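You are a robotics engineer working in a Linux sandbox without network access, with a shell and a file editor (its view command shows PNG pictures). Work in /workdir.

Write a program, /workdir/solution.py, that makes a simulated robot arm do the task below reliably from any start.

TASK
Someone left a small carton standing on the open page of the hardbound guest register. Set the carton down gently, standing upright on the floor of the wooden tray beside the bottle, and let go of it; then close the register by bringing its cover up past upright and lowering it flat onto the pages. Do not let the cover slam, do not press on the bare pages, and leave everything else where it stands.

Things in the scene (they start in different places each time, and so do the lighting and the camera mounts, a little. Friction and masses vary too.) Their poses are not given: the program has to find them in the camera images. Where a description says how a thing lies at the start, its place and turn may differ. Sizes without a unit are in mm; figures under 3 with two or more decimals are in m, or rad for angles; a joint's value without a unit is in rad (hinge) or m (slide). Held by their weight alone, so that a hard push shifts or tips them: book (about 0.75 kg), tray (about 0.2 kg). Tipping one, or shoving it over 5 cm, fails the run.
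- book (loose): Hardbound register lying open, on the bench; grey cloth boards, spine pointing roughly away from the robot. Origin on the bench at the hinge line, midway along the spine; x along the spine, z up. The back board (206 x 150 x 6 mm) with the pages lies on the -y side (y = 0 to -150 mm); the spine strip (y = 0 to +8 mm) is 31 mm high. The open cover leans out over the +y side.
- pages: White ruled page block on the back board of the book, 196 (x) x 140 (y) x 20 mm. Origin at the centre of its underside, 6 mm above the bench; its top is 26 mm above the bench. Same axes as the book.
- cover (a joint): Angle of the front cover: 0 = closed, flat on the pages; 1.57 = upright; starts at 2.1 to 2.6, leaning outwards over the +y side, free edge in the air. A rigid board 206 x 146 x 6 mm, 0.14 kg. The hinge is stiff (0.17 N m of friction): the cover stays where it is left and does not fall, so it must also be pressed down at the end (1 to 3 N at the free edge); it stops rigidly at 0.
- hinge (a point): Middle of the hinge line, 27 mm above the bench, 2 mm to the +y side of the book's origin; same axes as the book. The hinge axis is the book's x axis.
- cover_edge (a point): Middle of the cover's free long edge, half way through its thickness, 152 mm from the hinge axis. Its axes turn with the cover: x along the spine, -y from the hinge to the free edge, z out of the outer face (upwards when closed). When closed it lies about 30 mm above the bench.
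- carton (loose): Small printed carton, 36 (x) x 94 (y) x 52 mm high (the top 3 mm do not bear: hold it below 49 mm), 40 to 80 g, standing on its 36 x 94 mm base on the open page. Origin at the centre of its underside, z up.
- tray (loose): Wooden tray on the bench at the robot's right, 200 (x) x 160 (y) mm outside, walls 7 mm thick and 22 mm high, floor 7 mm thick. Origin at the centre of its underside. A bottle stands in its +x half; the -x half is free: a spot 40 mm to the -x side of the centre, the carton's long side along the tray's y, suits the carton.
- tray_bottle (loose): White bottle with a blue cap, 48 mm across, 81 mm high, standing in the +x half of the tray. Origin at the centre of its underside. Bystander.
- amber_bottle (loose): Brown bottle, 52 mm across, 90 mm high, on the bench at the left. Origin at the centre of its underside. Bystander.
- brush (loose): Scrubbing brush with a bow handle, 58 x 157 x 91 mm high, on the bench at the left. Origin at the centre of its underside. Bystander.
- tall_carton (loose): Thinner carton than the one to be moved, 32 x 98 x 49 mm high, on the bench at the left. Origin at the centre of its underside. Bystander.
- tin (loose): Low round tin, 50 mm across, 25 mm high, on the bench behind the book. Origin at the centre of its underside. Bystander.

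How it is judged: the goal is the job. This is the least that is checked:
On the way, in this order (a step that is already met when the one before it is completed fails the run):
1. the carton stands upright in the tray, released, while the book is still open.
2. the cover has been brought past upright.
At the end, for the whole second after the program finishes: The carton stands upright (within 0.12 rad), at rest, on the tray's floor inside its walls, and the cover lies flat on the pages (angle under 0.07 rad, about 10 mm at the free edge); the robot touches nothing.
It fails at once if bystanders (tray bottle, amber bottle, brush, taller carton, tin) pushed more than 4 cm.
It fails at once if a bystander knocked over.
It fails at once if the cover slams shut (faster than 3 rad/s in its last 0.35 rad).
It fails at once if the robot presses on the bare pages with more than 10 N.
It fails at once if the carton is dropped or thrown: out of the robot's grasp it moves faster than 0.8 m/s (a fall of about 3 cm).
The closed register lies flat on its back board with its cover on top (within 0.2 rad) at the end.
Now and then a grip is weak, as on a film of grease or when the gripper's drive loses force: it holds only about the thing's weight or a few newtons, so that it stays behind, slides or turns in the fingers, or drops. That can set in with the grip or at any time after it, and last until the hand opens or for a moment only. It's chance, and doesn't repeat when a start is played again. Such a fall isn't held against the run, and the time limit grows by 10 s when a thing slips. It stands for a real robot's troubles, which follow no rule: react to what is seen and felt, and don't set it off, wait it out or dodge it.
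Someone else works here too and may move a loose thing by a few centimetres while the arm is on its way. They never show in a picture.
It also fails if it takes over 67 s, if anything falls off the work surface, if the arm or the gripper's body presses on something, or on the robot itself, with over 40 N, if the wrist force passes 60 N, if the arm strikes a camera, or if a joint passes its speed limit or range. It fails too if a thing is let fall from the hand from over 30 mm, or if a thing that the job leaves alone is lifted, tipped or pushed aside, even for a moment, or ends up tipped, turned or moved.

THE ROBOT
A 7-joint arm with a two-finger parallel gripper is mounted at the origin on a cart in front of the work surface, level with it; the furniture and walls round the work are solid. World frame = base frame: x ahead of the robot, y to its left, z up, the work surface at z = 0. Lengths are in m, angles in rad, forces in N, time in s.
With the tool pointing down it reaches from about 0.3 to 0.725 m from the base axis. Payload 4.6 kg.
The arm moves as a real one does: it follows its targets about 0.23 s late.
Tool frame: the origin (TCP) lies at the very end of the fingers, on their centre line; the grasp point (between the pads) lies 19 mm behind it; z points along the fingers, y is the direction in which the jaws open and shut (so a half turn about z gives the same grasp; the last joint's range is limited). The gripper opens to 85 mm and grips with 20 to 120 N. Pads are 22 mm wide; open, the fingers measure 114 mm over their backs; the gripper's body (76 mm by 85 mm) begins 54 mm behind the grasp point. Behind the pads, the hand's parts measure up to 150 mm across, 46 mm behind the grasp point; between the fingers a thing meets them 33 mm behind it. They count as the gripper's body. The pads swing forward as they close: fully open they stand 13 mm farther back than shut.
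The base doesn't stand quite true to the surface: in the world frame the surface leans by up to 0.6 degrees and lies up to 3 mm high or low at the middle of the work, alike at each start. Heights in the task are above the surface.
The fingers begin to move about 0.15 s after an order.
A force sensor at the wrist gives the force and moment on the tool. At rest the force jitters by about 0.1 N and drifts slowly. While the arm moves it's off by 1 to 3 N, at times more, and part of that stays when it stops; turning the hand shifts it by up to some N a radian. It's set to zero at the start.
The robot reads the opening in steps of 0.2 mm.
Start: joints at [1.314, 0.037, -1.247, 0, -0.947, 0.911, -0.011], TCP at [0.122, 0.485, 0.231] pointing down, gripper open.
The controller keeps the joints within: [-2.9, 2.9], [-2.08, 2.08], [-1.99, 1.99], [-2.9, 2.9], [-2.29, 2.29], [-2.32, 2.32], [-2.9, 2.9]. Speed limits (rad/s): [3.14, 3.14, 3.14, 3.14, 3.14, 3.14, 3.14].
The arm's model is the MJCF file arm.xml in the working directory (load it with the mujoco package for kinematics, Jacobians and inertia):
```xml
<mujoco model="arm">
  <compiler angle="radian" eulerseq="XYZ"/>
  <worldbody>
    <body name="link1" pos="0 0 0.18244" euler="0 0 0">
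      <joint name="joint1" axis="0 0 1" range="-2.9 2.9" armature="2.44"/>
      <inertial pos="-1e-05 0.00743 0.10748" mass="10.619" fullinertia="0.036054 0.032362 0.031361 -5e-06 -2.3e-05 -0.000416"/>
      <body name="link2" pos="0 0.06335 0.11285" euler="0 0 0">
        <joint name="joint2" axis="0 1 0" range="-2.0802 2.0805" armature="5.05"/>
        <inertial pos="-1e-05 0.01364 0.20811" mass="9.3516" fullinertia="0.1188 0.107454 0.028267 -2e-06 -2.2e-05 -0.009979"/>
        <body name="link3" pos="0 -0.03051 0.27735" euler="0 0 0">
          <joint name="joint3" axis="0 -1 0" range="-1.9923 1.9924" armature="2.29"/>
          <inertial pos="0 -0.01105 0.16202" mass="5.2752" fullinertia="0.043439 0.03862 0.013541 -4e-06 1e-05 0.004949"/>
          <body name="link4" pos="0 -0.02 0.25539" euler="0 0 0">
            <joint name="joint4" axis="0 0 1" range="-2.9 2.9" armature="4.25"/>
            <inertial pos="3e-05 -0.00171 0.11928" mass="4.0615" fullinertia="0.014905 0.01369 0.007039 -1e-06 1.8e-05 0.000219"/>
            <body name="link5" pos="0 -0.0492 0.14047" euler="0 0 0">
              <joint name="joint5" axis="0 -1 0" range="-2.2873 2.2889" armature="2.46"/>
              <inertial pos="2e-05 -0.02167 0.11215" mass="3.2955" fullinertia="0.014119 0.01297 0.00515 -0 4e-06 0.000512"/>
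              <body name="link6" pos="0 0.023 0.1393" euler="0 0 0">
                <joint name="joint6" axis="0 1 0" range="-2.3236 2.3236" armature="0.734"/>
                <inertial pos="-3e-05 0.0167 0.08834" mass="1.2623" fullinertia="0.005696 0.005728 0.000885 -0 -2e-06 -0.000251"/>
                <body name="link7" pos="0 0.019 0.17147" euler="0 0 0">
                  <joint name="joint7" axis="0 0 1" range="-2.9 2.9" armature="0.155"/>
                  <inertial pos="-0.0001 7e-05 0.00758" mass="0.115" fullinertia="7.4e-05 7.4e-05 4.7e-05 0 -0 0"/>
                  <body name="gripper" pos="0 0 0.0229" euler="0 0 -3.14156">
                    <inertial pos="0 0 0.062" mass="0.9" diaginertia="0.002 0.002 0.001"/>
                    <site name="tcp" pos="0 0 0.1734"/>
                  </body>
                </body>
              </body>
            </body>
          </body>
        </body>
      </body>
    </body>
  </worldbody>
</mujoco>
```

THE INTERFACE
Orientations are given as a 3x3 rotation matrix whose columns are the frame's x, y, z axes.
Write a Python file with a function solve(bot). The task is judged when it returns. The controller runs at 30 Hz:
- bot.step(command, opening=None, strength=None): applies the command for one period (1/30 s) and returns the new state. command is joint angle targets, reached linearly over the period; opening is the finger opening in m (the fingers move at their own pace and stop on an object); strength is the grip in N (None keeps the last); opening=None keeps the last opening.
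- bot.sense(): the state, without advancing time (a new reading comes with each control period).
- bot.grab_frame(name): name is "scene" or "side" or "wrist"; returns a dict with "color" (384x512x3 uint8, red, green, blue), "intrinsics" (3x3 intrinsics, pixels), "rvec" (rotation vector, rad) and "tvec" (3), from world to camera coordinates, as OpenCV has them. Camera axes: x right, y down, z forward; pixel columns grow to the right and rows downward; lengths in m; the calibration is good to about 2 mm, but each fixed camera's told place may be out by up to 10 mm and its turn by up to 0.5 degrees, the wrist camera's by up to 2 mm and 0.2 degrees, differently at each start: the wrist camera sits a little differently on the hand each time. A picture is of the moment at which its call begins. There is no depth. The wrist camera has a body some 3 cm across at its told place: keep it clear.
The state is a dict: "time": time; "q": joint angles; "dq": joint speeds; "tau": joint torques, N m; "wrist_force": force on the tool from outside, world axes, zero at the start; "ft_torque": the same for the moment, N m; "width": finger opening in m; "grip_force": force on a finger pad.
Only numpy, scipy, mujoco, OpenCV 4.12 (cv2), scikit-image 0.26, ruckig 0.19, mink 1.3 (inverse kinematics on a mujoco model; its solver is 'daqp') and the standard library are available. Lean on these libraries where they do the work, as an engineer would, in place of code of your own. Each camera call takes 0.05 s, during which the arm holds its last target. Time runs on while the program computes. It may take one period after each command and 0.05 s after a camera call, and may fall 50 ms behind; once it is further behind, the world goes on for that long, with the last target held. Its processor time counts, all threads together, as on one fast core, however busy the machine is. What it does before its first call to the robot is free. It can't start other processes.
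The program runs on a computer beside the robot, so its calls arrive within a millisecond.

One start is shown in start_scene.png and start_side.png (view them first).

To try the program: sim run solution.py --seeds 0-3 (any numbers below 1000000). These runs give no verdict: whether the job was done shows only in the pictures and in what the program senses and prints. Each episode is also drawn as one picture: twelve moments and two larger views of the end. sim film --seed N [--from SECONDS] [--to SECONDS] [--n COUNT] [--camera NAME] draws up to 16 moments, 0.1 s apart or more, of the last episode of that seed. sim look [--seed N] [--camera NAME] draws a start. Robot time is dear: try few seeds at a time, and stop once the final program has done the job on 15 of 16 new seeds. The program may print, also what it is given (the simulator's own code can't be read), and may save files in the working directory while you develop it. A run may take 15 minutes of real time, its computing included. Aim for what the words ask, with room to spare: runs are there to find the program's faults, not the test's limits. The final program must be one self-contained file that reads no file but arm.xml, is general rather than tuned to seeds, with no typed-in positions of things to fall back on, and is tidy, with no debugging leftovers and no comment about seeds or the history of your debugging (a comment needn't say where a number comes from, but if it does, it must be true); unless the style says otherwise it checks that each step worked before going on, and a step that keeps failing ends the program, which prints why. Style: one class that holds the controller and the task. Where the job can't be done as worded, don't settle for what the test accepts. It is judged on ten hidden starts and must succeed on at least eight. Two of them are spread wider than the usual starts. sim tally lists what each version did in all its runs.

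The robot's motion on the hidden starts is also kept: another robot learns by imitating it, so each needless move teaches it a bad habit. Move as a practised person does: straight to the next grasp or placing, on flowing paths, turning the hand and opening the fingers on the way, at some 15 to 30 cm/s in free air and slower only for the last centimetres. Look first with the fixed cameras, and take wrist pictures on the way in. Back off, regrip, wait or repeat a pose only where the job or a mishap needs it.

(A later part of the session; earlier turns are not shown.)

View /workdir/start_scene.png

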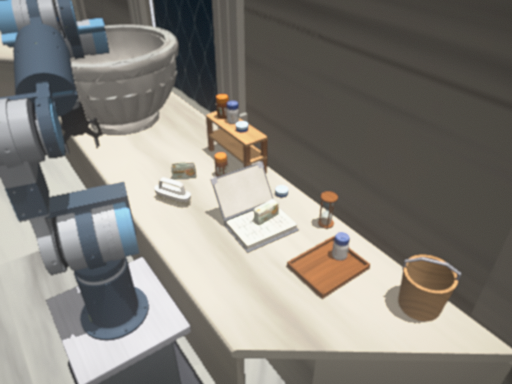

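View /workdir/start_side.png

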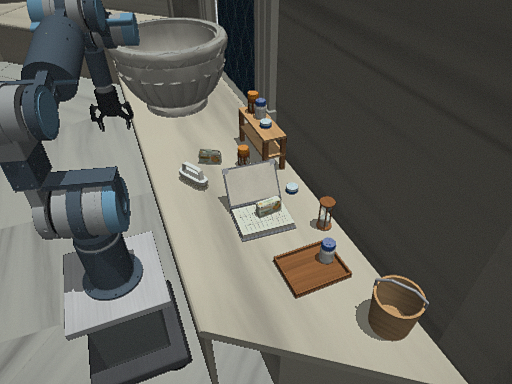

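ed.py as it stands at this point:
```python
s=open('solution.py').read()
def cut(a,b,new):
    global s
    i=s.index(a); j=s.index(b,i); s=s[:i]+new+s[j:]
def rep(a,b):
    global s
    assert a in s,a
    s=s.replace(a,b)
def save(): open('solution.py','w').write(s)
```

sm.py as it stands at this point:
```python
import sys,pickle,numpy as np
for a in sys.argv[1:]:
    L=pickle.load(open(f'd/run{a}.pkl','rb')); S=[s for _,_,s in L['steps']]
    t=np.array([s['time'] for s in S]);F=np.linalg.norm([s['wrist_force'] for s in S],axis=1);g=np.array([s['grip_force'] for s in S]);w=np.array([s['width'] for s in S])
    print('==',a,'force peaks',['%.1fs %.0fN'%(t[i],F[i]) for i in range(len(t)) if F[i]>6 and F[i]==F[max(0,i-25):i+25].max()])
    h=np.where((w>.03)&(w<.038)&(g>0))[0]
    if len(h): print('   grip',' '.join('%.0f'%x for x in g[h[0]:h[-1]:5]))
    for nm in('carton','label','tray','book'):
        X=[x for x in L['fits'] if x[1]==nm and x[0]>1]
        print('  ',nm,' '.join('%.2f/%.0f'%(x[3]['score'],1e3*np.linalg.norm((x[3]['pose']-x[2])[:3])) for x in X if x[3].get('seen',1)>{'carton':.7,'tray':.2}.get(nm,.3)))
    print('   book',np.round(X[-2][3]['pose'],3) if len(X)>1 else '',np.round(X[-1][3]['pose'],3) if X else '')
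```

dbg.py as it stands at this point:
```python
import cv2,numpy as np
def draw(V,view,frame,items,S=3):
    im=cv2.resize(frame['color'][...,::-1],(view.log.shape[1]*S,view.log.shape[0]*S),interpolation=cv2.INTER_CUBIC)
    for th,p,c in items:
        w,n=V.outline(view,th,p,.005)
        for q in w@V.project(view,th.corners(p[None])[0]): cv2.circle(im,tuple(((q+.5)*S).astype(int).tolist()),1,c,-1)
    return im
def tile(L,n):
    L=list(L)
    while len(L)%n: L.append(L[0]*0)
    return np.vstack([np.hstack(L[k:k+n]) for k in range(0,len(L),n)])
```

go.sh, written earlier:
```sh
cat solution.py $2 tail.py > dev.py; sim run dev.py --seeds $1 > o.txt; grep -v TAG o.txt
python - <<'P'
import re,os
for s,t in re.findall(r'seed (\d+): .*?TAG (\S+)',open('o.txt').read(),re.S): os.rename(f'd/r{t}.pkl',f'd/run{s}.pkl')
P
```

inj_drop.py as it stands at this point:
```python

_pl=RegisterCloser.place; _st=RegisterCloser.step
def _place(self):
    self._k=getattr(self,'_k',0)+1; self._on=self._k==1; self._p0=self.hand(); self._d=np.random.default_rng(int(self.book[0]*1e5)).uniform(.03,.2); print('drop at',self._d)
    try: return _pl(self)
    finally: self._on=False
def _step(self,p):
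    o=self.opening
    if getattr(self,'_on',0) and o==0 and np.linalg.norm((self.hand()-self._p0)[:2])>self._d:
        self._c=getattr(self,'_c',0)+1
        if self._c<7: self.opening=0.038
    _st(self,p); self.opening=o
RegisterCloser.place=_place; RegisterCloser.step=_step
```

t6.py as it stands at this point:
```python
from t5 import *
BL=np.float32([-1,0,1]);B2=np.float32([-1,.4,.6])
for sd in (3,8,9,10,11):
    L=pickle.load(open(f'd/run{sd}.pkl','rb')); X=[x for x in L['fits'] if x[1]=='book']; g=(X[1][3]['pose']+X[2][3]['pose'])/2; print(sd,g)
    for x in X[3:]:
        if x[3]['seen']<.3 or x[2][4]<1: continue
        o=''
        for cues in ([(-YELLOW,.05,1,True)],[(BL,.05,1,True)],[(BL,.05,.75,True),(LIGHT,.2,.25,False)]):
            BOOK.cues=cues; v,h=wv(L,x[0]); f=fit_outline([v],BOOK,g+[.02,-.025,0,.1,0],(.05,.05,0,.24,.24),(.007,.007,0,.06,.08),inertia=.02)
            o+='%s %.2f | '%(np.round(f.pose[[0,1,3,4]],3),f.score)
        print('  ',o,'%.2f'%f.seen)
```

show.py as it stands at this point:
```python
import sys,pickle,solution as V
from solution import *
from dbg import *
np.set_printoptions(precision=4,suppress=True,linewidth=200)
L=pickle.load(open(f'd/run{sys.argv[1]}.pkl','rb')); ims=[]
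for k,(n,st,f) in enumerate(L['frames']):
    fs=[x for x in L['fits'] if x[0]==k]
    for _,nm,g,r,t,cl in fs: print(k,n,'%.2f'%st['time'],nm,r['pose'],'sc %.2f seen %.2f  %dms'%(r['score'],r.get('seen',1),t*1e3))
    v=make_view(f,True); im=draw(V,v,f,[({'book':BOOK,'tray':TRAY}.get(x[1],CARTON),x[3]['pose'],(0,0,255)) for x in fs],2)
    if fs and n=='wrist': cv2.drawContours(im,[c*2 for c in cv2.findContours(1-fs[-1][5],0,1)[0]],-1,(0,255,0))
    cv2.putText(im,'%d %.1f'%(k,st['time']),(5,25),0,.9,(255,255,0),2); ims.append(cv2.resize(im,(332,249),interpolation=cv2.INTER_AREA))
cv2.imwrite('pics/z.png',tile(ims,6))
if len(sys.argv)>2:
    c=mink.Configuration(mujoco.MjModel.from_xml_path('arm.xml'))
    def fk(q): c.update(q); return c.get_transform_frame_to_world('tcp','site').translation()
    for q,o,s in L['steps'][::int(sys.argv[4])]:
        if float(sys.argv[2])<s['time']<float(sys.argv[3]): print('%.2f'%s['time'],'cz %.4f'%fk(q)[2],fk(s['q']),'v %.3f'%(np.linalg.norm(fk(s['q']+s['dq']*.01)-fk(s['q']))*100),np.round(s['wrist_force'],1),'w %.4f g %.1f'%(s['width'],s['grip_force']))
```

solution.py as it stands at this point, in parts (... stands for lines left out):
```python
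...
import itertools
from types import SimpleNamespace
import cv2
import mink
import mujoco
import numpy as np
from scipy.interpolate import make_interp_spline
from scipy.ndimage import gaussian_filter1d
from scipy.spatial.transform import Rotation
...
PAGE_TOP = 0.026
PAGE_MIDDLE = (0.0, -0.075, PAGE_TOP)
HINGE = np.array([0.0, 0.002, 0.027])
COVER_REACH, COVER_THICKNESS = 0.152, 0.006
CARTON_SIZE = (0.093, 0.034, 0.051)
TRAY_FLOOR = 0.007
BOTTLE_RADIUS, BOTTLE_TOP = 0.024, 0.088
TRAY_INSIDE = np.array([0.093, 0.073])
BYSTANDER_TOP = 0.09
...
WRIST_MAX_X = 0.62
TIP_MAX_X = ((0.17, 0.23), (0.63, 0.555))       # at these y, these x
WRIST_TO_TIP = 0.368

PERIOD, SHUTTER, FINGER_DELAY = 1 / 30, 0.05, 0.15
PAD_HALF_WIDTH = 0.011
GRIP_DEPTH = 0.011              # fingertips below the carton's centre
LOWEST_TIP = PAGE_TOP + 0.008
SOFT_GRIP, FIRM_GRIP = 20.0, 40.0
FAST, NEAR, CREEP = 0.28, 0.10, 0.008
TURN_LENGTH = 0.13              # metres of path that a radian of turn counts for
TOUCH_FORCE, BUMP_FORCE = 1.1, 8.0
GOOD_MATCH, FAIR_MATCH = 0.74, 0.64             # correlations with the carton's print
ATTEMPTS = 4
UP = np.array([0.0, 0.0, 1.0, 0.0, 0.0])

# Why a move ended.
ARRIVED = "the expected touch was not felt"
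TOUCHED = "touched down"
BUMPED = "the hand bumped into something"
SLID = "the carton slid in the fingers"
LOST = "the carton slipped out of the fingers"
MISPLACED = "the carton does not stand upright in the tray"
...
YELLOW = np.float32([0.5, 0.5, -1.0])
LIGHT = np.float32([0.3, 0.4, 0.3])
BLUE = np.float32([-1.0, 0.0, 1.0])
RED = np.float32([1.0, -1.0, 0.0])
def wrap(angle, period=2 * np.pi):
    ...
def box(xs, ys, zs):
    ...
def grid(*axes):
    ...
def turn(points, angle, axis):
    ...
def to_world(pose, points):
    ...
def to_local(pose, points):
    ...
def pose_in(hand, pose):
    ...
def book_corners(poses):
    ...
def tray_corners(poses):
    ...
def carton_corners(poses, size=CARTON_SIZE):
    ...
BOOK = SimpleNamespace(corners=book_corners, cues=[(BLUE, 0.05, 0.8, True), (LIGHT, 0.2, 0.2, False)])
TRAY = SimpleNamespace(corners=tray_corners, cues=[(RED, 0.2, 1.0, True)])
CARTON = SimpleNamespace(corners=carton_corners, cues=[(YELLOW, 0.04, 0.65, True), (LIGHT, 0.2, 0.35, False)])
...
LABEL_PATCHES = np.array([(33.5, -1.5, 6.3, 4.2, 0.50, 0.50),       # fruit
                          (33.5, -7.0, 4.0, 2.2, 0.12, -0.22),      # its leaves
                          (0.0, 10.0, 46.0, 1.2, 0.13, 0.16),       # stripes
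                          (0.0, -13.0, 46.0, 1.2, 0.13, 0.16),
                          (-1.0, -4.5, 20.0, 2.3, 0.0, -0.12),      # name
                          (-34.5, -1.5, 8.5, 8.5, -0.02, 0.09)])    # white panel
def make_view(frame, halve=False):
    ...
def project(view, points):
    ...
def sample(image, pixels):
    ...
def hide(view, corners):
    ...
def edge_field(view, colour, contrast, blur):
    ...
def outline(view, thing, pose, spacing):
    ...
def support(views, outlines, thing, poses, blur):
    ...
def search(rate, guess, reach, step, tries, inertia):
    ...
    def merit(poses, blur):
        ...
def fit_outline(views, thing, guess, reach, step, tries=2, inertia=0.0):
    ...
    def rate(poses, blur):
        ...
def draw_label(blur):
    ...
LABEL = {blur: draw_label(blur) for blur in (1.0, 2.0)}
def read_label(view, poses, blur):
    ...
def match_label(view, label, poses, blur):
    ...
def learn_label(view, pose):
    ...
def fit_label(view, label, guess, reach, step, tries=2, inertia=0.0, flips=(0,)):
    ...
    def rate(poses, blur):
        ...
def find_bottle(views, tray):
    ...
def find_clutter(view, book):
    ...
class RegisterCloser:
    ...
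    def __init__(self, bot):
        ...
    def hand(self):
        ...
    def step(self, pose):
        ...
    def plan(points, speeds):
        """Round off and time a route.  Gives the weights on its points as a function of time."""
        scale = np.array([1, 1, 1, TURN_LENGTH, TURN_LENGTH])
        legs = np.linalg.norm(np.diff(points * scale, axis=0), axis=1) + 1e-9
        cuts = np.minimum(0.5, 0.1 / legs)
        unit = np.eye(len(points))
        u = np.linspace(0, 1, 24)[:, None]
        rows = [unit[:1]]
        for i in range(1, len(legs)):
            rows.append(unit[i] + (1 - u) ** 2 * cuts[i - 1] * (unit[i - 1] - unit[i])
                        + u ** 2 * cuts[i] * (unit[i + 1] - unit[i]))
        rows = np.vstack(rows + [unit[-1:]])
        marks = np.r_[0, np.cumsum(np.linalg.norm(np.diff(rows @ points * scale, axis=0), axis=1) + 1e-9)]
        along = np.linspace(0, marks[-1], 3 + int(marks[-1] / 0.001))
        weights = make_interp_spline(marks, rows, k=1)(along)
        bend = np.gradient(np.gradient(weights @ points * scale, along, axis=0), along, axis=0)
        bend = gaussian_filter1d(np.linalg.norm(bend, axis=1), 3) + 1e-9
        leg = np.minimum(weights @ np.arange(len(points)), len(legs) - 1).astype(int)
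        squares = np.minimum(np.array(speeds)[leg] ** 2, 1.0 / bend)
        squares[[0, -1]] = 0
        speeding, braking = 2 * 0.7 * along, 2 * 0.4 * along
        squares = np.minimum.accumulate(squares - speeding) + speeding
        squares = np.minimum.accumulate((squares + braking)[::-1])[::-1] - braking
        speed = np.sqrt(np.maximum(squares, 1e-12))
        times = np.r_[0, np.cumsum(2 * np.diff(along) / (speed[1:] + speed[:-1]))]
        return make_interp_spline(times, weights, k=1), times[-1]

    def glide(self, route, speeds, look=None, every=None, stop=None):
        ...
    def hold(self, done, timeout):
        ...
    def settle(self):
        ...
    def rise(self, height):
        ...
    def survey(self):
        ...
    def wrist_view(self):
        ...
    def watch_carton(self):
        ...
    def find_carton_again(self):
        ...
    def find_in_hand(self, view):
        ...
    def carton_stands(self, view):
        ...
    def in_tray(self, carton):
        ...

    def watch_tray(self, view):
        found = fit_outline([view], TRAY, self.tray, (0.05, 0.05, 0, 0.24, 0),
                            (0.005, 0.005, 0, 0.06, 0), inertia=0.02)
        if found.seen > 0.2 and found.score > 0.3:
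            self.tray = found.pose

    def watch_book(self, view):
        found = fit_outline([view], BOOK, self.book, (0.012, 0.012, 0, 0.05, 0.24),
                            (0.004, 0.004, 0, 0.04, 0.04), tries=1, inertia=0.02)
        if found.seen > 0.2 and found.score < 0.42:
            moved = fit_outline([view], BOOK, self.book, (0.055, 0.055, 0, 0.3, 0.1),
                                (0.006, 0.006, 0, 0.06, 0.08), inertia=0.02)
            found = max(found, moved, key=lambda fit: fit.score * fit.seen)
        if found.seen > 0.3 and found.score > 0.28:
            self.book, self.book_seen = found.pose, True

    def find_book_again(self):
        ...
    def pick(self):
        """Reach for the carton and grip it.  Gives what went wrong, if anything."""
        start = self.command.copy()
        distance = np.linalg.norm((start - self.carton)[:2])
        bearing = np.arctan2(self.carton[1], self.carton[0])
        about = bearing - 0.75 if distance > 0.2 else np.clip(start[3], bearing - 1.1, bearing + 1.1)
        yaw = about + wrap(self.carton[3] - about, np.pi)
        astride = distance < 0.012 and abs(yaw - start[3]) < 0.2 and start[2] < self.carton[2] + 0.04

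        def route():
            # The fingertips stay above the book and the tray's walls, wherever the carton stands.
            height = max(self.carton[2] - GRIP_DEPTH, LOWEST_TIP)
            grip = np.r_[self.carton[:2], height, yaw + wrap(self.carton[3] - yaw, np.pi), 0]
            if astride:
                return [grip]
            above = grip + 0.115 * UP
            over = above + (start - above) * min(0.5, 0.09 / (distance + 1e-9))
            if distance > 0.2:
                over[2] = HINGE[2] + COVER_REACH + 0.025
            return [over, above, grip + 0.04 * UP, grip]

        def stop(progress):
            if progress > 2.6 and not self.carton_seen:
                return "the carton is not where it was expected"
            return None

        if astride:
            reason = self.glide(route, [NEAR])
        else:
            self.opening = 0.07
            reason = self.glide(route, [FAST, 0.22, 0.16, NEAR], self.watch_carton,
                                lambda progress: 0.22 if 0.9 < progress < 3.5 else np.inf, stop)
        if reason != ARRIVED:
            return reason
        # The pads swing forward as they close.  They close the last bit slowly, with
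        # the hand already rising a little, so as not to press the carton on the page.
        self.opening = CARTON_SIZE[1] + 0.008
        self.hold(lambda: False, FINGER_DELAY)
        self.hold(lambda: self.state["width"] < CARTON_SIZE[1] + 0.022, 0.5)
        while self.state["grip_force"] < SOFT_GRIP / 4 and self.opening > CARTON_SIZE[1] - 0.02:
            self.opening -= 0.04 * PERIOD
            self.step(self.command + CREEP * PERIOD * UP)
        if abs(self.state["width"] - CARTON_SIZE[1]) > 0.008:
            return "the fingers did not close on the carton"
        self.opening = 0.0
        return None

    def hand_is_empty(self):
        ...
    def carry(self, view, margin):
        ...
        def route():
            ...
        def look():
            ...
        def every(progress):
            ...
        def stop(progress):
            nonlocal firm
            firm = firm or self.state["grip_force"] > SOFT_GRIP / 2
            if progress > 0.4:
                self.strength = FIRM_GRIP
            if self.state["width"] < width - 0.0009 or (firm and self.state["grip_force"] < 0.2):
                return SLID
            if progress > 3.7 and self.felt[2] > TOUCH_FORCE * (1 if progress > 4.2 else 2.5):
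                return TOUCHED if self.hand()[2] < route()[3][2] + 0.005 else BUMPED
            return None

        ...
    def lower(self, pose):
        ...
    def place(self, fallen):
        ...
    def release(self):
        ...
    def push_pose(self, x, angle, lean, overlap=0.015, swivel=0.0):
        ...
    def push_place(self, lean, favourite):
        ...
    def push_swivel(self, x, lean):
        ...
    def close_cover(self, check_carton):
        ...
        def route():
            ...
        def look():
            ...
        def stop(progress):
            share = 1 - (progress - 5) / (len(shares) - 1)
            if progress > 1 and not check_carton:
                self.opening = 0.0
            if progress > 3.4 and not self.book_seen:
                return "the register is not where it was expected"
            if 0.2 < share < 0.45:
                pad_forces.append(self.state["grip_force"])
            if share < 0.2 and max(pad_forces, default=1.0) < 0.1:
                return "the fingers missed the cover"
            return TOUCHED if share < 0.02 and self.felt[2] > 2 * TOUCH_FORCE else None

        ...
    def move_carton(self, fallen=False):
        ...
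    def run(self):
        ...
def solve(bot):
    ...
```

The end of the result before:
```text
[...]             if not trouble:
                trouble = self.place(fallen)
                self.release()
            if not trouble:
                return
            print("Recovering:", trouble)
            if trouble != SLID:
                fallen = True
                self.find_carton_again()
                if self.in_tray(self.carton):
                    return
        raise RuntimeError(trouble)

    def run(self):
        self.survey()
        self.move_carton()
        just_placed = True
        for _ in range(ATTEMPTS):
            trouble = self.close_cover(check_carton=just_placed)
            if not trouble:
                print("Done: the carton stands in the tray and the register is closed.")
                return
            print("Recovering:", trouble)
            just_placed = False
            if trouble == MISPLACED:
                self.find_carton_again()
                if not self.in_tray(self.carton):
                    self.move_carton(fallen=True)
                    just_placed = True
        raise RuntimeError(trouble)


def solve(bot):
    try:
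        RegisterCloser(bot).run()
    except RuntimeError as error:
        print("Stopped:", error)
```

```bash
cd /workdir; python - <<'E'
from ed import *
rep("            nonlocal firm\n","            nonlocal firm, width\n")
rep('''            if progress > 0.4:
''','''            if progress < 0.1 and not self.hand_is_empty():
                width = self.state["width"]
            if progress > 0.4:
''')
rep('''            if self.state["width"] < width - 0.0009''','''            # The carton narrows towards its top, so the fingers close in as it slides.
            if self.state["width"] < width - 0.0009''')
rep("share < 0.02 and","share < 0 and")
rep("        self.hold(lambda: False, FINGER_DELAY)\n","        self.hold(lambda: False, FINGER_DELAY)\n        self.watch_bottle()\n")
rep("    def watch_book(",'''    def watch_bottle(self):
        view = make_view(self.bot.grab_frame("scene"))
        tray = fit_outline([view], TRAY, self.tray, (0.06, 0.06, 0, 0.24, 0), (0.01, 0.01, 0, 0.12, 0), tries=1)
        bottle = find_bottle([view], tray.pose)
        if tray.score > 0.35 and bottle is not None:
            self.bottle = bottle

    def watch_book(''')
rep("1.0 / bend","CORNERING / bend");rep("2 * 0.7 * along, 2 * 0.4 * along","2 * SPEEDING * along, 2 * BRAKING * along")
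rep("TURN_LENGTH = 0.13","SPEEDING, BRAKING, CORNERING = 0.7, 0.4, 1.0    # accelerations\nTURN_LENGTH = 0.13")
save()
E
sed -i 's/def _place(self)/def _place(self,*a)/; s/_pl(self)/_pl(self,*a)/' inj_*.py
cat > inj_miss.py <<'E'

_cc=RegisterCloser.close_cover; _pp=RegisterCloser.push_pose
def _c(self,**k): self._m=getattr(self,'_m',0)+1; return _cc(self,**k)
def _p(self,x,angle,lean,overlap=.015,swivel=0.):
    if self._m==1: overlap=-.02
    if self._m==2: angle=max(angle,.3+angle*.3)
    return _pp(self,x,angle,lean,overlap,swivel)
RegisterCloser.close_cover=_c; RegisterCloser.push_pose=_p
E
bash go.sh 30-31 inj_drop.py | grep -v -e drawn -e 'drop at' | tee o1; grep -q Traceback o1 || { bash go.sh 36-38 inj_drop.py | grep -v -e drawn -e 'drop at'; bash go.sh 39 inj_miss.py; python sm.py 30 31 36 37 38 39 | grep -E '==|book \['; sim tally | tail -3; }
```

```text
seed 30: ran (20.92 s, 2.98 s of it while the program computed)
  peaks (forces smoothed over 0.04 s; joint_speed as a share of its limit): {'wrist_N': 5.31, 'joint_speed': 0.2}
  printed:
    Recovering: the carton slid in the fingers
    Recovering: the carton slipped out of the fingers
    Recovering: the carton slid in the fingers
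    Recovering: the carton slipped out of the fingers
    Recovering: the carton slid in the fingers
    Stopped: the carton slid in the fingers
seed 31: ran (20.67 s, 2.44 s of it while the program computed)
  peaks (forces smoothed over 0.04 s; joint_speed as a share of its limit): {'wrist_N': 7.15, 'joint_speed': 0.25}
  printed:
    Recovering: the carton slipped out of the fingers
    Recovering: the fingers did not close on the carton
    Recovering: the fingers did not close on the carton
    Recovering: the carton slid in the fingers
    Stopped: the carton slid in the fingers
2 run
seed 36: ran (19.18 s, 0.78 s of it while the program computed)
  peaks (forces smoothed over 0.04 s; joint_speed as a share of its limit): {'wrist_N': 11.6, 'joint_speed': 0.26}
  printed:
    Recovering: the carton slid in the fingers
    Done: the carton stands in the tray and the register is closed.
seed 37: ran (22.82 s, 1.2 s of it while the program computed)
  peaks (forces smoothed over 0.04 s; joint_speed as a share of its limit): {'wrist_N': 11.45, 'joint_speed': 0.37}
  printed:
    Recovering: the carton slipped out of the fingers
    Done: the carton stands in the tray and the register is closed.
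seed 38: ran (18.44 s, 2.38 s of it while the program computed)
  peaks (forces smoothed over 0.04 s; joint_speed as a share of its limit): {'wrist_N': 5.28, 'joint_speed': 0.23}
  printed:
    Recovering: the carton slipped out of the fingers
    Recovering: the carton slid in the fingers
    Recovering: the carton slid in the fingers
    Recovering: the carton slid in the fingers
    Stopped: the carton slid in the fingers
3 run
seed 39: stopped at 21.94 s: the force at the wrist passed 60 N (21.94 s, 1.06 s of it while the program computed)
  peaks (forces smoothed over 0.04 s; joint_speed as a share of its limit): {'wrist_N': 69.97, 'joint_speed': 0.28}
  printed:
    Recovering: the fingers missed the cover
    Recovering: the fingers missed the cover
seed 39 drawn, picture: /workdir/pics/film_92_39.png
1 run
== 30 force peaks []
== 31 force peaks ['5.1s 6N', '10.9s 8N', '14.3s 7N']
== 36 force peaks ['17.0s 13N']
   book [ 0.45   0.017  0.    -0.348  2.207] [ 0.45   0.013  0.    -0.348  0.021]
== 37 force peaks ['2.8s 6N', '4.0s 7N', '5.7s 6N', '7.6s 10N', '13.9s 13N', '15.5s 6N', '17.9s 6N', '20.7s 10N']
   book [ 0.528 -0.049  0.     0.152  2.185] [ 0.53  -0.052  0.     0.161  0.02 ]
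== 38 force peaks ['4.7s 6N']
== 39 force peaks ['8.4s 8N', '21.9s 128N']
   book [ 0.438  0.152  0.     0.245 -0.229] [ 0.438  0.152  0.     0.247 -0.256]
version 16, dev.py: 5 runs, on seeds 30-31,36-38; peak wrist force 12 N, highest fall 23 mm, largest shift of a thing to be left alone 5 mm
version 17, dev.py: 1 runs, on seeds 39; peak wrist force 70 N, highest fall 0 mm, largest shift of a thing to be left alone 0 mm
The program as it stands hasn't run.
```

```bash
cd /workdir; for s in 30 31 38; do echo == $s; python show.py $s 10.2 12 2 | grep -v -e side -e tray | tail -n +9| cut -c1-105; done; python show.py 39 | grep book | tail -22; python - <<'E'
import pickle,solution as V
from solution import *
from dbg import *
L2=[]
for sd in (30,31,38):
    L=pickle.load(open(f'd/run{sd}.pkl','rb'))
    for k in [k for k,x in enumerate(L['frames']) if x[1]['time']>9.3 and x[0]=='wrist'][:5]:
        f=L['frames'][k][2]; v=make_view(f,True)
        im=draw(V,v,f,[(CARTON,x[3]['pose'],(0,0,255)) for x in L['fits'] if x[0]==k and x[1]=='label'][-1:],2)
        cv2.putText(im,'%d %d %.2f'%(sd,k,L['frames'][k][1]['time']),(5,25),0,.9,(255,255,0),2); L2.append(cv2.resize(im,(384,288)))
cv2.imwrite('pics/z.png',tile(L2,5))
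E
```

View /workdir/pics/z.png

```text
== 30
15 wrist 7.90 label [ 0.4396 -0.0873  0.0385 -0.7905  0.    ] sc 0.88 seen 1.00  395ms
15 wrist 7.90 label [ 0.441  -0.0869  0.022  -0.805  -0.1581] sc 0.93 seen 1.00  175ms
16 wrist 8.82 label [ 0.4413 -0.087   0.022  -0.8026 -0.1581] sc 0.93 seen 1.00  11ms
17 wrist 9.07 label [ 0.4408 -0.0881  0.022  -0.8068 -0.1581] sc 0.92 seen 1.00  11ms
18 wrist 9.32 label [ 0.4403 -0.0883  0.022  -0.8147 -0.1581] sc 0.92 seen 1.00  11ms
19 wrist 9.57 label [ 0.4394 -0.0873  0.022  -0.8169 -0.1581] sc 0.91 seen 1.00  11ms
21 wrist 10.43 label [ 0.4461 -0.0879  0.0326 -0.8168 -0.194 ] sc 0.82 seen 1.00  227ms
22 wrist 11.09 label [ 0.447  -0.0899  0.0509 -0.8168 -0.2189] sc 0.84 seen 1.00  227ms
24 wrist 12.73 label [ 0.4489 -0.0833  0.0297 -0.8167 -0.2045] sc 0.69 seen 1.00  239ms
25 wrist 13.39 label [ 0.4494 -0.0842  0.0473 -0.8168 -0.2171] sc 0.73 seen 1.00  243ms
26 wrist 15.54 label [ 0.4471 -0.0846  0.0385 -0.6638  0.    ] sc 0.88 seen 1.00  395ms
26 wrist 15.54 label [ 0.4482 -0.0838  0.0226 -0.6764 -0.1199] sc 0.93 seen 1.00  159ms
27 wrist 16.37 label [ 0.4484 -0.0841  0.0226 -0.6747 -0.1199] sc 0.93 seen 1.00  11ms
28 wrist 16.62 label [ 0.4477 -0.0845  0.0226 -0.68   -0.1199] sc 0.92 seen 1.00  12ms
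29 wrist 16.87 label [ 0.4467 -0.0845  0.0226 -0.6847 -0.1199] sc 0.92 seen 1.00  11ms
30 wrist 17.12 label [ 0.4454 -0.0835  0.0226 -0.6872 -0.1199] sc 0.91 seen 1.00  11ms
32 wrist 17.95 label [ 0.4519 -0.0819  0.0299 -0.6867 -0.1628] sc 0.78 seen 1.00  251ms
33 wrist 18.62 label [ 0.4529 -0.0831  0.0482 -0.6868 -0.1699] sc 0.80 seen 1.00  235ms
10.27 cz 0.0343 [ 0.4396 -0.0876  0.035 ] v 0.007 [ 1.7 -0.5 -0. ] w 0.0470 g 0.0
10.33 cz 0.0348 [ 0.4396 -0.0876  0.0347] v 0.003 [ 1.5 -0.5 -0.2] w 0.0421 g 0.0
10.40 cz 0.0353 [ 0.4396 -0.0876  0.0346] v 0.000 [ 1.6 -1.3  0.5] w 0.0411 g 0.3
10.72 cz 0.0362 [ 0.4394 -0.0875  0.0349] v 0.002 [ 2.1 -1.5 -0.1] w 0.0388 g 18.9
10.79 cz 0.0391 [ 0.4393 -0.0875  0.0351] v 0.004 [ 1.8 -1.4 -0.6] w 0.0388 g 19.0
10.86 cz 0.0453 [ 0.4393 -0.0875  0.0357] v 0.020 [ 1.2 -1.1 -1.1] w 0.0388 g 19.1
10.93 cz 0.0545 [ 0.4396 -0.0875  0.0378] v 0.045 [ 1.7 -1.  -1.5] w 0.0388 g 19.0
10.99 cz 0.0645 [ 0.4395 -0.0875  0.0419] v 0.077 [ 1.9 -1.1 -2. ] w 0.0388 g 19.0
11.06 cz 0.0442 [ 0.4395 -0.0875  0.0479] v 0.103 [ 1.2 -1.2 -0.4] w 0.0378 g 38.0
11.38 cz 0.0439 [ 0.4395 -0.0875  0.0465] v 0.017 [ 1.8 -0.9 -0.6] w 0.0378 g 38.0
11.45 cz 0.0430 [ 0.4394 -0.0875  0.0456] v 0.012 [ 1.7 -0.8 -0.2] w 0.0378 g 38.0
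11.52 cz 0.0417 [ 0.4394 -0.0875  0.0448] v 0.011 [ 1.6 -0.8 -0.4] w 0.0378 g 38.0
11.58 cz 0.0404 [ 0.4395 -0.0875  0.044 ] v 0.014 [ 1.6 -0.6 -0.7] w 0.0378 g 38.0
11.65 cz 0.0390 [ 0.4395 -0.0875  0.043 ] v 0.016 [ 1.8 -0.5 -0.4] w 0.0378 g 38.0
11.72 cz 0.0377 [ 0.4395 -0.0875  0.0418] v 0.018 [ 1.6 -0.6 -0.2] w 0.0378 g 38.0
11.78 cz 0.0364 [ 0.4395 -0.0875  0.0406] v 0.019 [ 1.6 -0.6 -0.4] w 0.0378 g 38.0
11.85 cz 0.0358 [ 0.4395 -0.0875  0.0393] v 0.019 [ 1.5 -0.6 -0.7] w 0.0378 g 38.0
11.92 cz 0.0356 [ 0.4395 -0.0875  0.0382] v 0.016 [ 0.9 -0.7 -1. ] w 0.0378 g 38.0
11.98 cz 0.0356 [ 0.4395 -0.0875  0.0372] v 0.012 [ 1.8 -0.9 -0.6] w 0.0378 g 38.0
== 31
14 wrist 8.28 label [ 0.4914 -0.2289  0.021  -0.6313 -0.1   ] sc 0.91 seen 1.00  163ms
15 wrist 9.26 label [ 0.4914 -0.229   0.021  -0.6278 -0.1   ] sc 0.92 seen 1.00  11ms
16 wrist 9.51 label [ 0.4922 -0.2271  0.021  -0.6129 -0.1   ] sc 0.92 seen 1.00  11ms
17 wrist 9.76 label [ 0.492  -0.2255  0.021  -0.6027 -0.1   ] sc 0.91 seen 1.00  11ms
18 wrist 10.01 label [ 0.4908 -0.2245  0.021  -0.6005 -0.1   ] sc 0.90 seen 1.00  12ms
20 wrist 12.01 label [ 0.4964 -0.2238  0.0385 -0.5721  0.    ] sc 0.87 seen 1.00  351ms
20 wrist 12.01 label [ 0.4961 -0.2228  0.0201 -0.578  -0.0905] sc 0.92 seen 1.00  148ms
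21 wrist 12.80 label [ 0.4961 -0.2228  0.0201 -0.5794 -0.0905] sc 0.92 seen 1.00  11ms
22 wrist 13.05 label [ 0.495  -0.2225  0.0201 -0.5837 -0.0905] sc 0.91 seen 1.00  11ms
23 wrist 13.30 label [ 0.494  -0.2218  0.0201 -0.5857 -0.0905] sc 0.91 seen 1.00  11ms
24 wrist 13.55 label [ 0.4928 -0.2209  0.0201 -0.5884 -0.0905] sc 0.89 seen 1.00  11ms
26 wrist 15.42 label [ 0.499  -0.2209  0.0385 -0.5533  0.    ] sc 0.87 seen 1.00  387ms
26 wrist 15.42 label [ 0.4982 -0.2196  0.0205 -0.5608 -0.0758] sc 0.92 seen 1.00  147ms
27 wrist 16.26 label [ 0.4982 -0.2197  0.0205 -0.559  -0.0758] sc 0.91 seen 1.00  14ms
28 wrist 16.51 label [ 0.4975 -0.2195  0.0205 -0.5655 -0.0758] sc 0.92 seen 1.00  12ms
29 wrist 16.76 label [ 0.4963 -0.2188  0.0205 -0.5674 -0.0758] sc 0.91 seen 1.00  11ms
30 wrist 17.01 label [ 0.4953 -0.218   0.0205 -0.5708 -0.0758] sc 0.90 seen 1.00  11ms
32 wrist 17.77 label [ 0.4995 -0.216   0.0285 -0.5699 -0.0943] sc 0.88 seen 1.00  254ms
33 wrist 18.44 label [ 0.499  -0.216   0.0434 -0.5702 -0.0828] sc 0.88 seen 1.00  251ms
10.26 cz 0.0401 [ 0.4918 -0.2261  0.0614] v 0.104 [-0.6 -1.5 -0.1] w 0.0700 g 0.0
10.32 cz 0.0363 [ 0.4916 -0.2258  0.0547] v 0.097 [-0.5 -1.8 -0.3] w 0.0700 g 0.0
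10.39 cz 0.0346 [ 0.4914 -0.2255  0.0486] v 0.083 [-1.1 -2.7 -0.3] w 0.0700 g 0.0
10.46 cz 0.0340 [ 0.4912 -0.2252  0.0437] v 0.064 [ 0.4 -2.3 -0.3] w 0.0700 g 0.0
10.53 cz 0.0340 [ 0.4911 -0.225   0.0401] v 0.044 [-0.1 -2.7 -0.1] w 0.0700 g 0.0
10.59 cz 0.0340 [ 0.491  -0.2248  0.0378] v 0.027 [-0.7 -2.5 -0.4] w 0.0700 g 0.0
10.71 cz 0.0340 [ 0.491  -0.2247  0.0356] v 0.012 [-0.3 -2.3 -0.1] w 0.0569 g 0.0
10.78 cz 0.0343 [ 0.491  -0.2247  0.0351] v 0.007 [-0.2 -2.3  0.2] w 0.0470 g 0.1
10.84 cz 0.0348 [ 0.491  -0.2246  0.0348] v 0.001 [-0.5 -0.2  4.6] w 0.0422 g 8.3
10.91 cz 0.0364 [ 0.4911 -0.2246  0.0348] v 0.001 [-2.1 -0.   7.4] w 0.0416 g 18.5
10.97 cz 0.0410 [ 0.4911 -0.2245  0.0348] v 0.001 [-1.2  0.5  6.6] w 0.0414 g 18.3
11.04 cz 0.0488 [ 0.4912 -0.2246  0.0352] v 0.019 [-0.1 -2.6 -0.6] w 0.0472 g 0.0
11.11 cz 0.0597 [ 0.4909 -0.2245  0.0379] v 0.061 [-0.6 -2.2 -0.1] w 0.0571 g 0.0
11.18 cz 0.0729 [ 0.4908 -0.2244  0.0432] v 0.100 [-0.8 -2.7 -0.6] w 0.0667 g 0.0
11.24 cz 0.0862 [ 0.4909 -0.2245  0.0512] v 0.136 [-0.7 -2.7 -0.7] w 0.0700 g 0.0
11.31 cz 0.0996 [ 0.4911 -0.2246  0.0611] v 0.162 [-0.8 -2.7 -0.4] w 0.0700 g 0.0
11.38 cz 0.1129 [ 0.4914 -0.2247  0.0725] v 0.177 [-0.3 -2.9 -0. ] w 0.0700 g 0.0
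11.44 cz 0.1260 [ 0.4916 -0.2248  0.0846] v 0.186 [-0.9 -2.9 -0. ] w 0.0700 g 0.0
11.51 cz 0.1376 [ 0.4917 -0.2248  0.0972] v 0.190 [ 0.4 -2.7  0.1] w 0.0700 g 0.0
11.57 cz 0.1475 [ 0.4917 -0.2248  0.1097] v 0.185 [ 0.2 -2.3 -0.2] w 0.0700 g 0.0
11.64 cz 0.1555 [ 0.4917 -0.2249  0.1217] v 0.172 [ 0.7 -2.5  0.1] w 0.0700 g 0.0
11.71 cz 0.1618 [ 0.4917 -0.2248  0.1326] v 0.155 [ 0.2 -2.4  0.4] w 0.0700 g 0.0
11.78 cz 0.1663 [ 0.4916 -0.2248  0.1422] v 0.133 [-0.2 -2.8  0.3] w 0.0700 g 0.0
11.84 cz 0.1690 [ 0.4915 -0.2247  0.1503] v 0.109 [-0.3 -2.9  0.8] w 0.0700 g 0.0
11.91 cz 0.1700 [ 0.4913 -0.2247  0.1567] v 0.085 [-0.5 -2.3  1. ] w 0.0700 g 0.0
11.97 cz 0.1700 [ 0.4912 -0.2246  0.1615] v 0.059 [-0.5 -2.5 -0. ] w 0.0700 g 0.0
== 38
15 wrist 6.06 label [ 0.5324 -0.0936  0.0861 -0.3932  0.0027] sc 0.91 seen 1.00  27ms
16 wrist 6.31 label [ 0.5324 -0.1458  0.0841 -0.6547 -0.0056] sc 0.88 seen 1.00  26ms
17 wrist 8.16 label [ 0.5336 -0.1812  0.0385  2.295   0.    ] sc 0.81 seen 1.00  458ms
17 wrist 8.16 label [ 0.5334 -0.1818  0.0334  2.306   0.1528] sc 0.85 seen 1.00  155ms
18 wrist 9.13 label [ 0.5335 -0.1818  0.0334  2.3081  0.1528] sc 0.85 seen 1.00  11ms
19 wrist 9.38 label [ 0.5338 -0.1806  0.0334  2.3119  0.1528] sc 0.85 seen 1.00  11ms
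20 wrist 9.63 label [ 0.5337 -0.1801  0.0334  2.3128  0.1528] sc 0.84 seen 1.00  11ms
21 wrist 9.88 label [ 0.5333 -0.1797  0.0334  2.3112  0.1528] sc 0.84 seen 1.00  11ms
23 wrist 10.78 label [ 0.5349 -0.177   0.034   2.3113  0.1432] sc 0.83 seen 1.00  240ms
24 wrist 11.45 label [ 0.535  -0.1772  0.0508  2.3112  0.1381] sc 0.83 seen 1.00  223ms
26 wrist 13.05 label [ 0.5367 -0.1742  0.0334  2.3114  0.122 ] sc 0.83 seen 1.00  231ms
27 wrist 13.68 label [ 0.5361 -0.1739  0.0457  2.3113  0.1088] sc 0.83 seen 1.00  239ms
29 wrist 15.16 label [ 0.5393 -0.172   0.0327  2.3114  0.1166] sc 0.82 seen 1.00  267ms
30 wrist 15.82 label [ 0.5386 -0.1757  0.0501 -0.8302 -0.2062] sc 0.96 seen 1.00  27ms
31 wrist 15.94 label [ 0.5396 -0.1771  0.0643  2.3089  0.2318] sc 0.86 seen 1.00  267ms
10.23 cz 0.0342 [ 0.5335 -0.1804  0.0467] v 0.076 [-0.3  0.4 -0.8] w 0.0700 g 0.0
10.30 cz 0.0340 [ 0.5333 -0.1803  0.0422] v 0.056 [-0.6  0.9 -0.4] w 0.0700 g 0.0
10.37 cz 0.0340 [ 0.5333 -0.1802  0.0391] v 0.037 [-0.4  0.7 -0.1] w 0.0700 g 0.0
10.43 cz 0.0340 [ 0.5333 -0.18    0.0372] v 0.023 [-0.8  1.  -0.5] w 0.0686 g 0.0
10.55 cz 0.0340 [ 0.5334 -0.1799  0.0354] v 0.010 [-0.5  0.8 -0.2] w 0.0520 g 0.0
10.62 cz 0.0345 [ 0.5334 -0.1799  0.0349] v 0.006 [-0.7  0.9 -0.4] w 0.0427 g 0.0
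10.68 cz 0.0351 [ 0.5334 -0.1798  0.0347] v 0.002 [-0.9  0.7 -0.1] w 0.0421 g 0.0
10.75 cz 0.0356 [ 0.5334 -0.1798  0.0347] v 0.000 [-1.3  0.8  1.1] w 0.0399 g 4.3
11.08 cz 0.0365 [ 0.5333 -0.1797  0.0349] v 0.002 [-0.2  0.5 -0.1] w 0.0386 g 19.1
11.15 cz 0.0394 [ 0.5333 -0.1797  0.0352] v 0.006 [-0.2  0.8 -0.5] w 0.0386 g 19.1
11.22 cz 0.0456 [ 0.5332 -0.1797  0.036 ] v 0.020 [-0.2  0.6 -0.9] w 0.0386 g 19.1
11.28 cz 0.0548 [ 0.5332 -0.1797  0.0381] v 0.045 [-0.1  0.3 -0.6] w 0.0386 g 19.1
11.35 cz 0.0648 [ 0.5331 -0.1797  0.0421] v 0.077 [-0.9  0.9 -1.1] w 0.0386 g 19.1
11.42 cz 0.0445 [ 0.5332 -0.1797  0.0482] v 0.103 [-0.5  0.6 -1. ] w 0.0376 g 38.2
11.73 cz 0.0441 [ 0.5332 -0.1797  0.047 ] v 0.018 [-0.4  0.9 -0.5] w 0.0376 g 38.2
11.80 cz 0.0433 [ 0.5331 -0.1797  0.046 ] v 0.013 [-0.4  0.8 -0. ] w 0.0376 g 38.2
11.87 cz 0.0420 [ 0.5331 -0.1797  0.0452] v 0.012 [-0.7  0.9 -0.3] w 0.0376 g 38.2
11.93 cz 0.0407 [ 0.5332 -0.1797  0.0443] v 0.014 [-0.2  1.1 -0.5] w 0.0376 g 38.2
21 wrist 9.19 book [0.4503 0.1495 0.     0.2447 2.603 ] sc 0.00 seen 0.00  15ms
23 wrist 9.69 book [0.4503 0.1495 0.     0.2448 2.6032] sc 0.00 seen 0.05  15ms
24 wrist 9.94 book [0.4404 0.1545 0.     0.2359 2.6198] sc 0.63 seen 0.07  19ms
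25 wrist 10.19 book [0.4382 0.1516 0.     0.2408 2.6089] sc 0.45 seen 0.21  17ms
26 wrist 10.44 book [0.438  0.1512 0.     0.2437 2.5622] sc 0.52 seen 0.40  15ms
27 wrist 10.69 book [0.438  0.1496 0.     0.2455 2.5631] sc 0.52 seen 0.61  15ms
28 wrist 10.94 book [0.4369 0.152  0.     0.2464 2.5453] sc 0.52 seen 0.63  11ms
29 wrist 11.19 book [0.4362 0.151  0.     0.2415 2.5541] sc 0.54 seen 0.72  12ms
30 wrist 11.44 book [0.4362 0.1495 0.     0.2413 2.5519] sc 0.59 seen 0.56  12ms
31 scene 16.36 book [ 0.4523  0.1525  0.      0.2549 -0.1275] sc 0.46 seen 1.00  195ms
32 side 16.57 book [ 0.4449  0.1499  0.      0.241  -0.1406] sc 0.44 seen 1.00  223ms
33 wrist 17.02 book [ 0.4365  0.1501  0.      0.2565 -0.1501] sc 0.57 seen 0.71  15ms
34 wrist 17.27 book [ 0.4367  0.1504  0.      0.2555 -0.1546] sc 0.55 seen 0.76  15ms
35 wrist 17.52 book [ 0.4383  0.1518  0.      0.2444 -0.2592] sc 0.50 seen 0.71  15ms
36 wrist 17.77 book [ 0.4376  0.1521  0.      0.2454 -0.2868] sc 0.52 seen 0.71  11ms
37 scene 19.82 book [0.4538 0.1504 0.     0.246  2.5876] sc 0.48 seen 1.00  191ms
38 side 20.04 book [ 0.4445  0.1498  0.      0.248  -0.2261] sc 0.53 seen 1.00  199ms
39 wrist 20.48 book [ 0.4383  0.1514  0.      0.2435 -0.2073] sc 0.51 seen 0.90  19ms
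40 wrist 20.73 book [ 0.4382  0.1515  0.      0.2445 -0.204 ] sc 0.50 seen 0.85  16ms
41 wrist 20.98 book [ 0.438   0.1524  0.      0.2439 -0.2534] sc 0.52 seen 0.68  12ms
42 wrist 21.23 book [ 0.4383  0.1521  0.      0.2446 -0.2294] sc 0.56 seen 0.61  16ms
43 wrist 21.48 book [ 0.4381  0.1519  0.      0.2466 -0.2556] sc 0.58 seen 0.65  15ms
```

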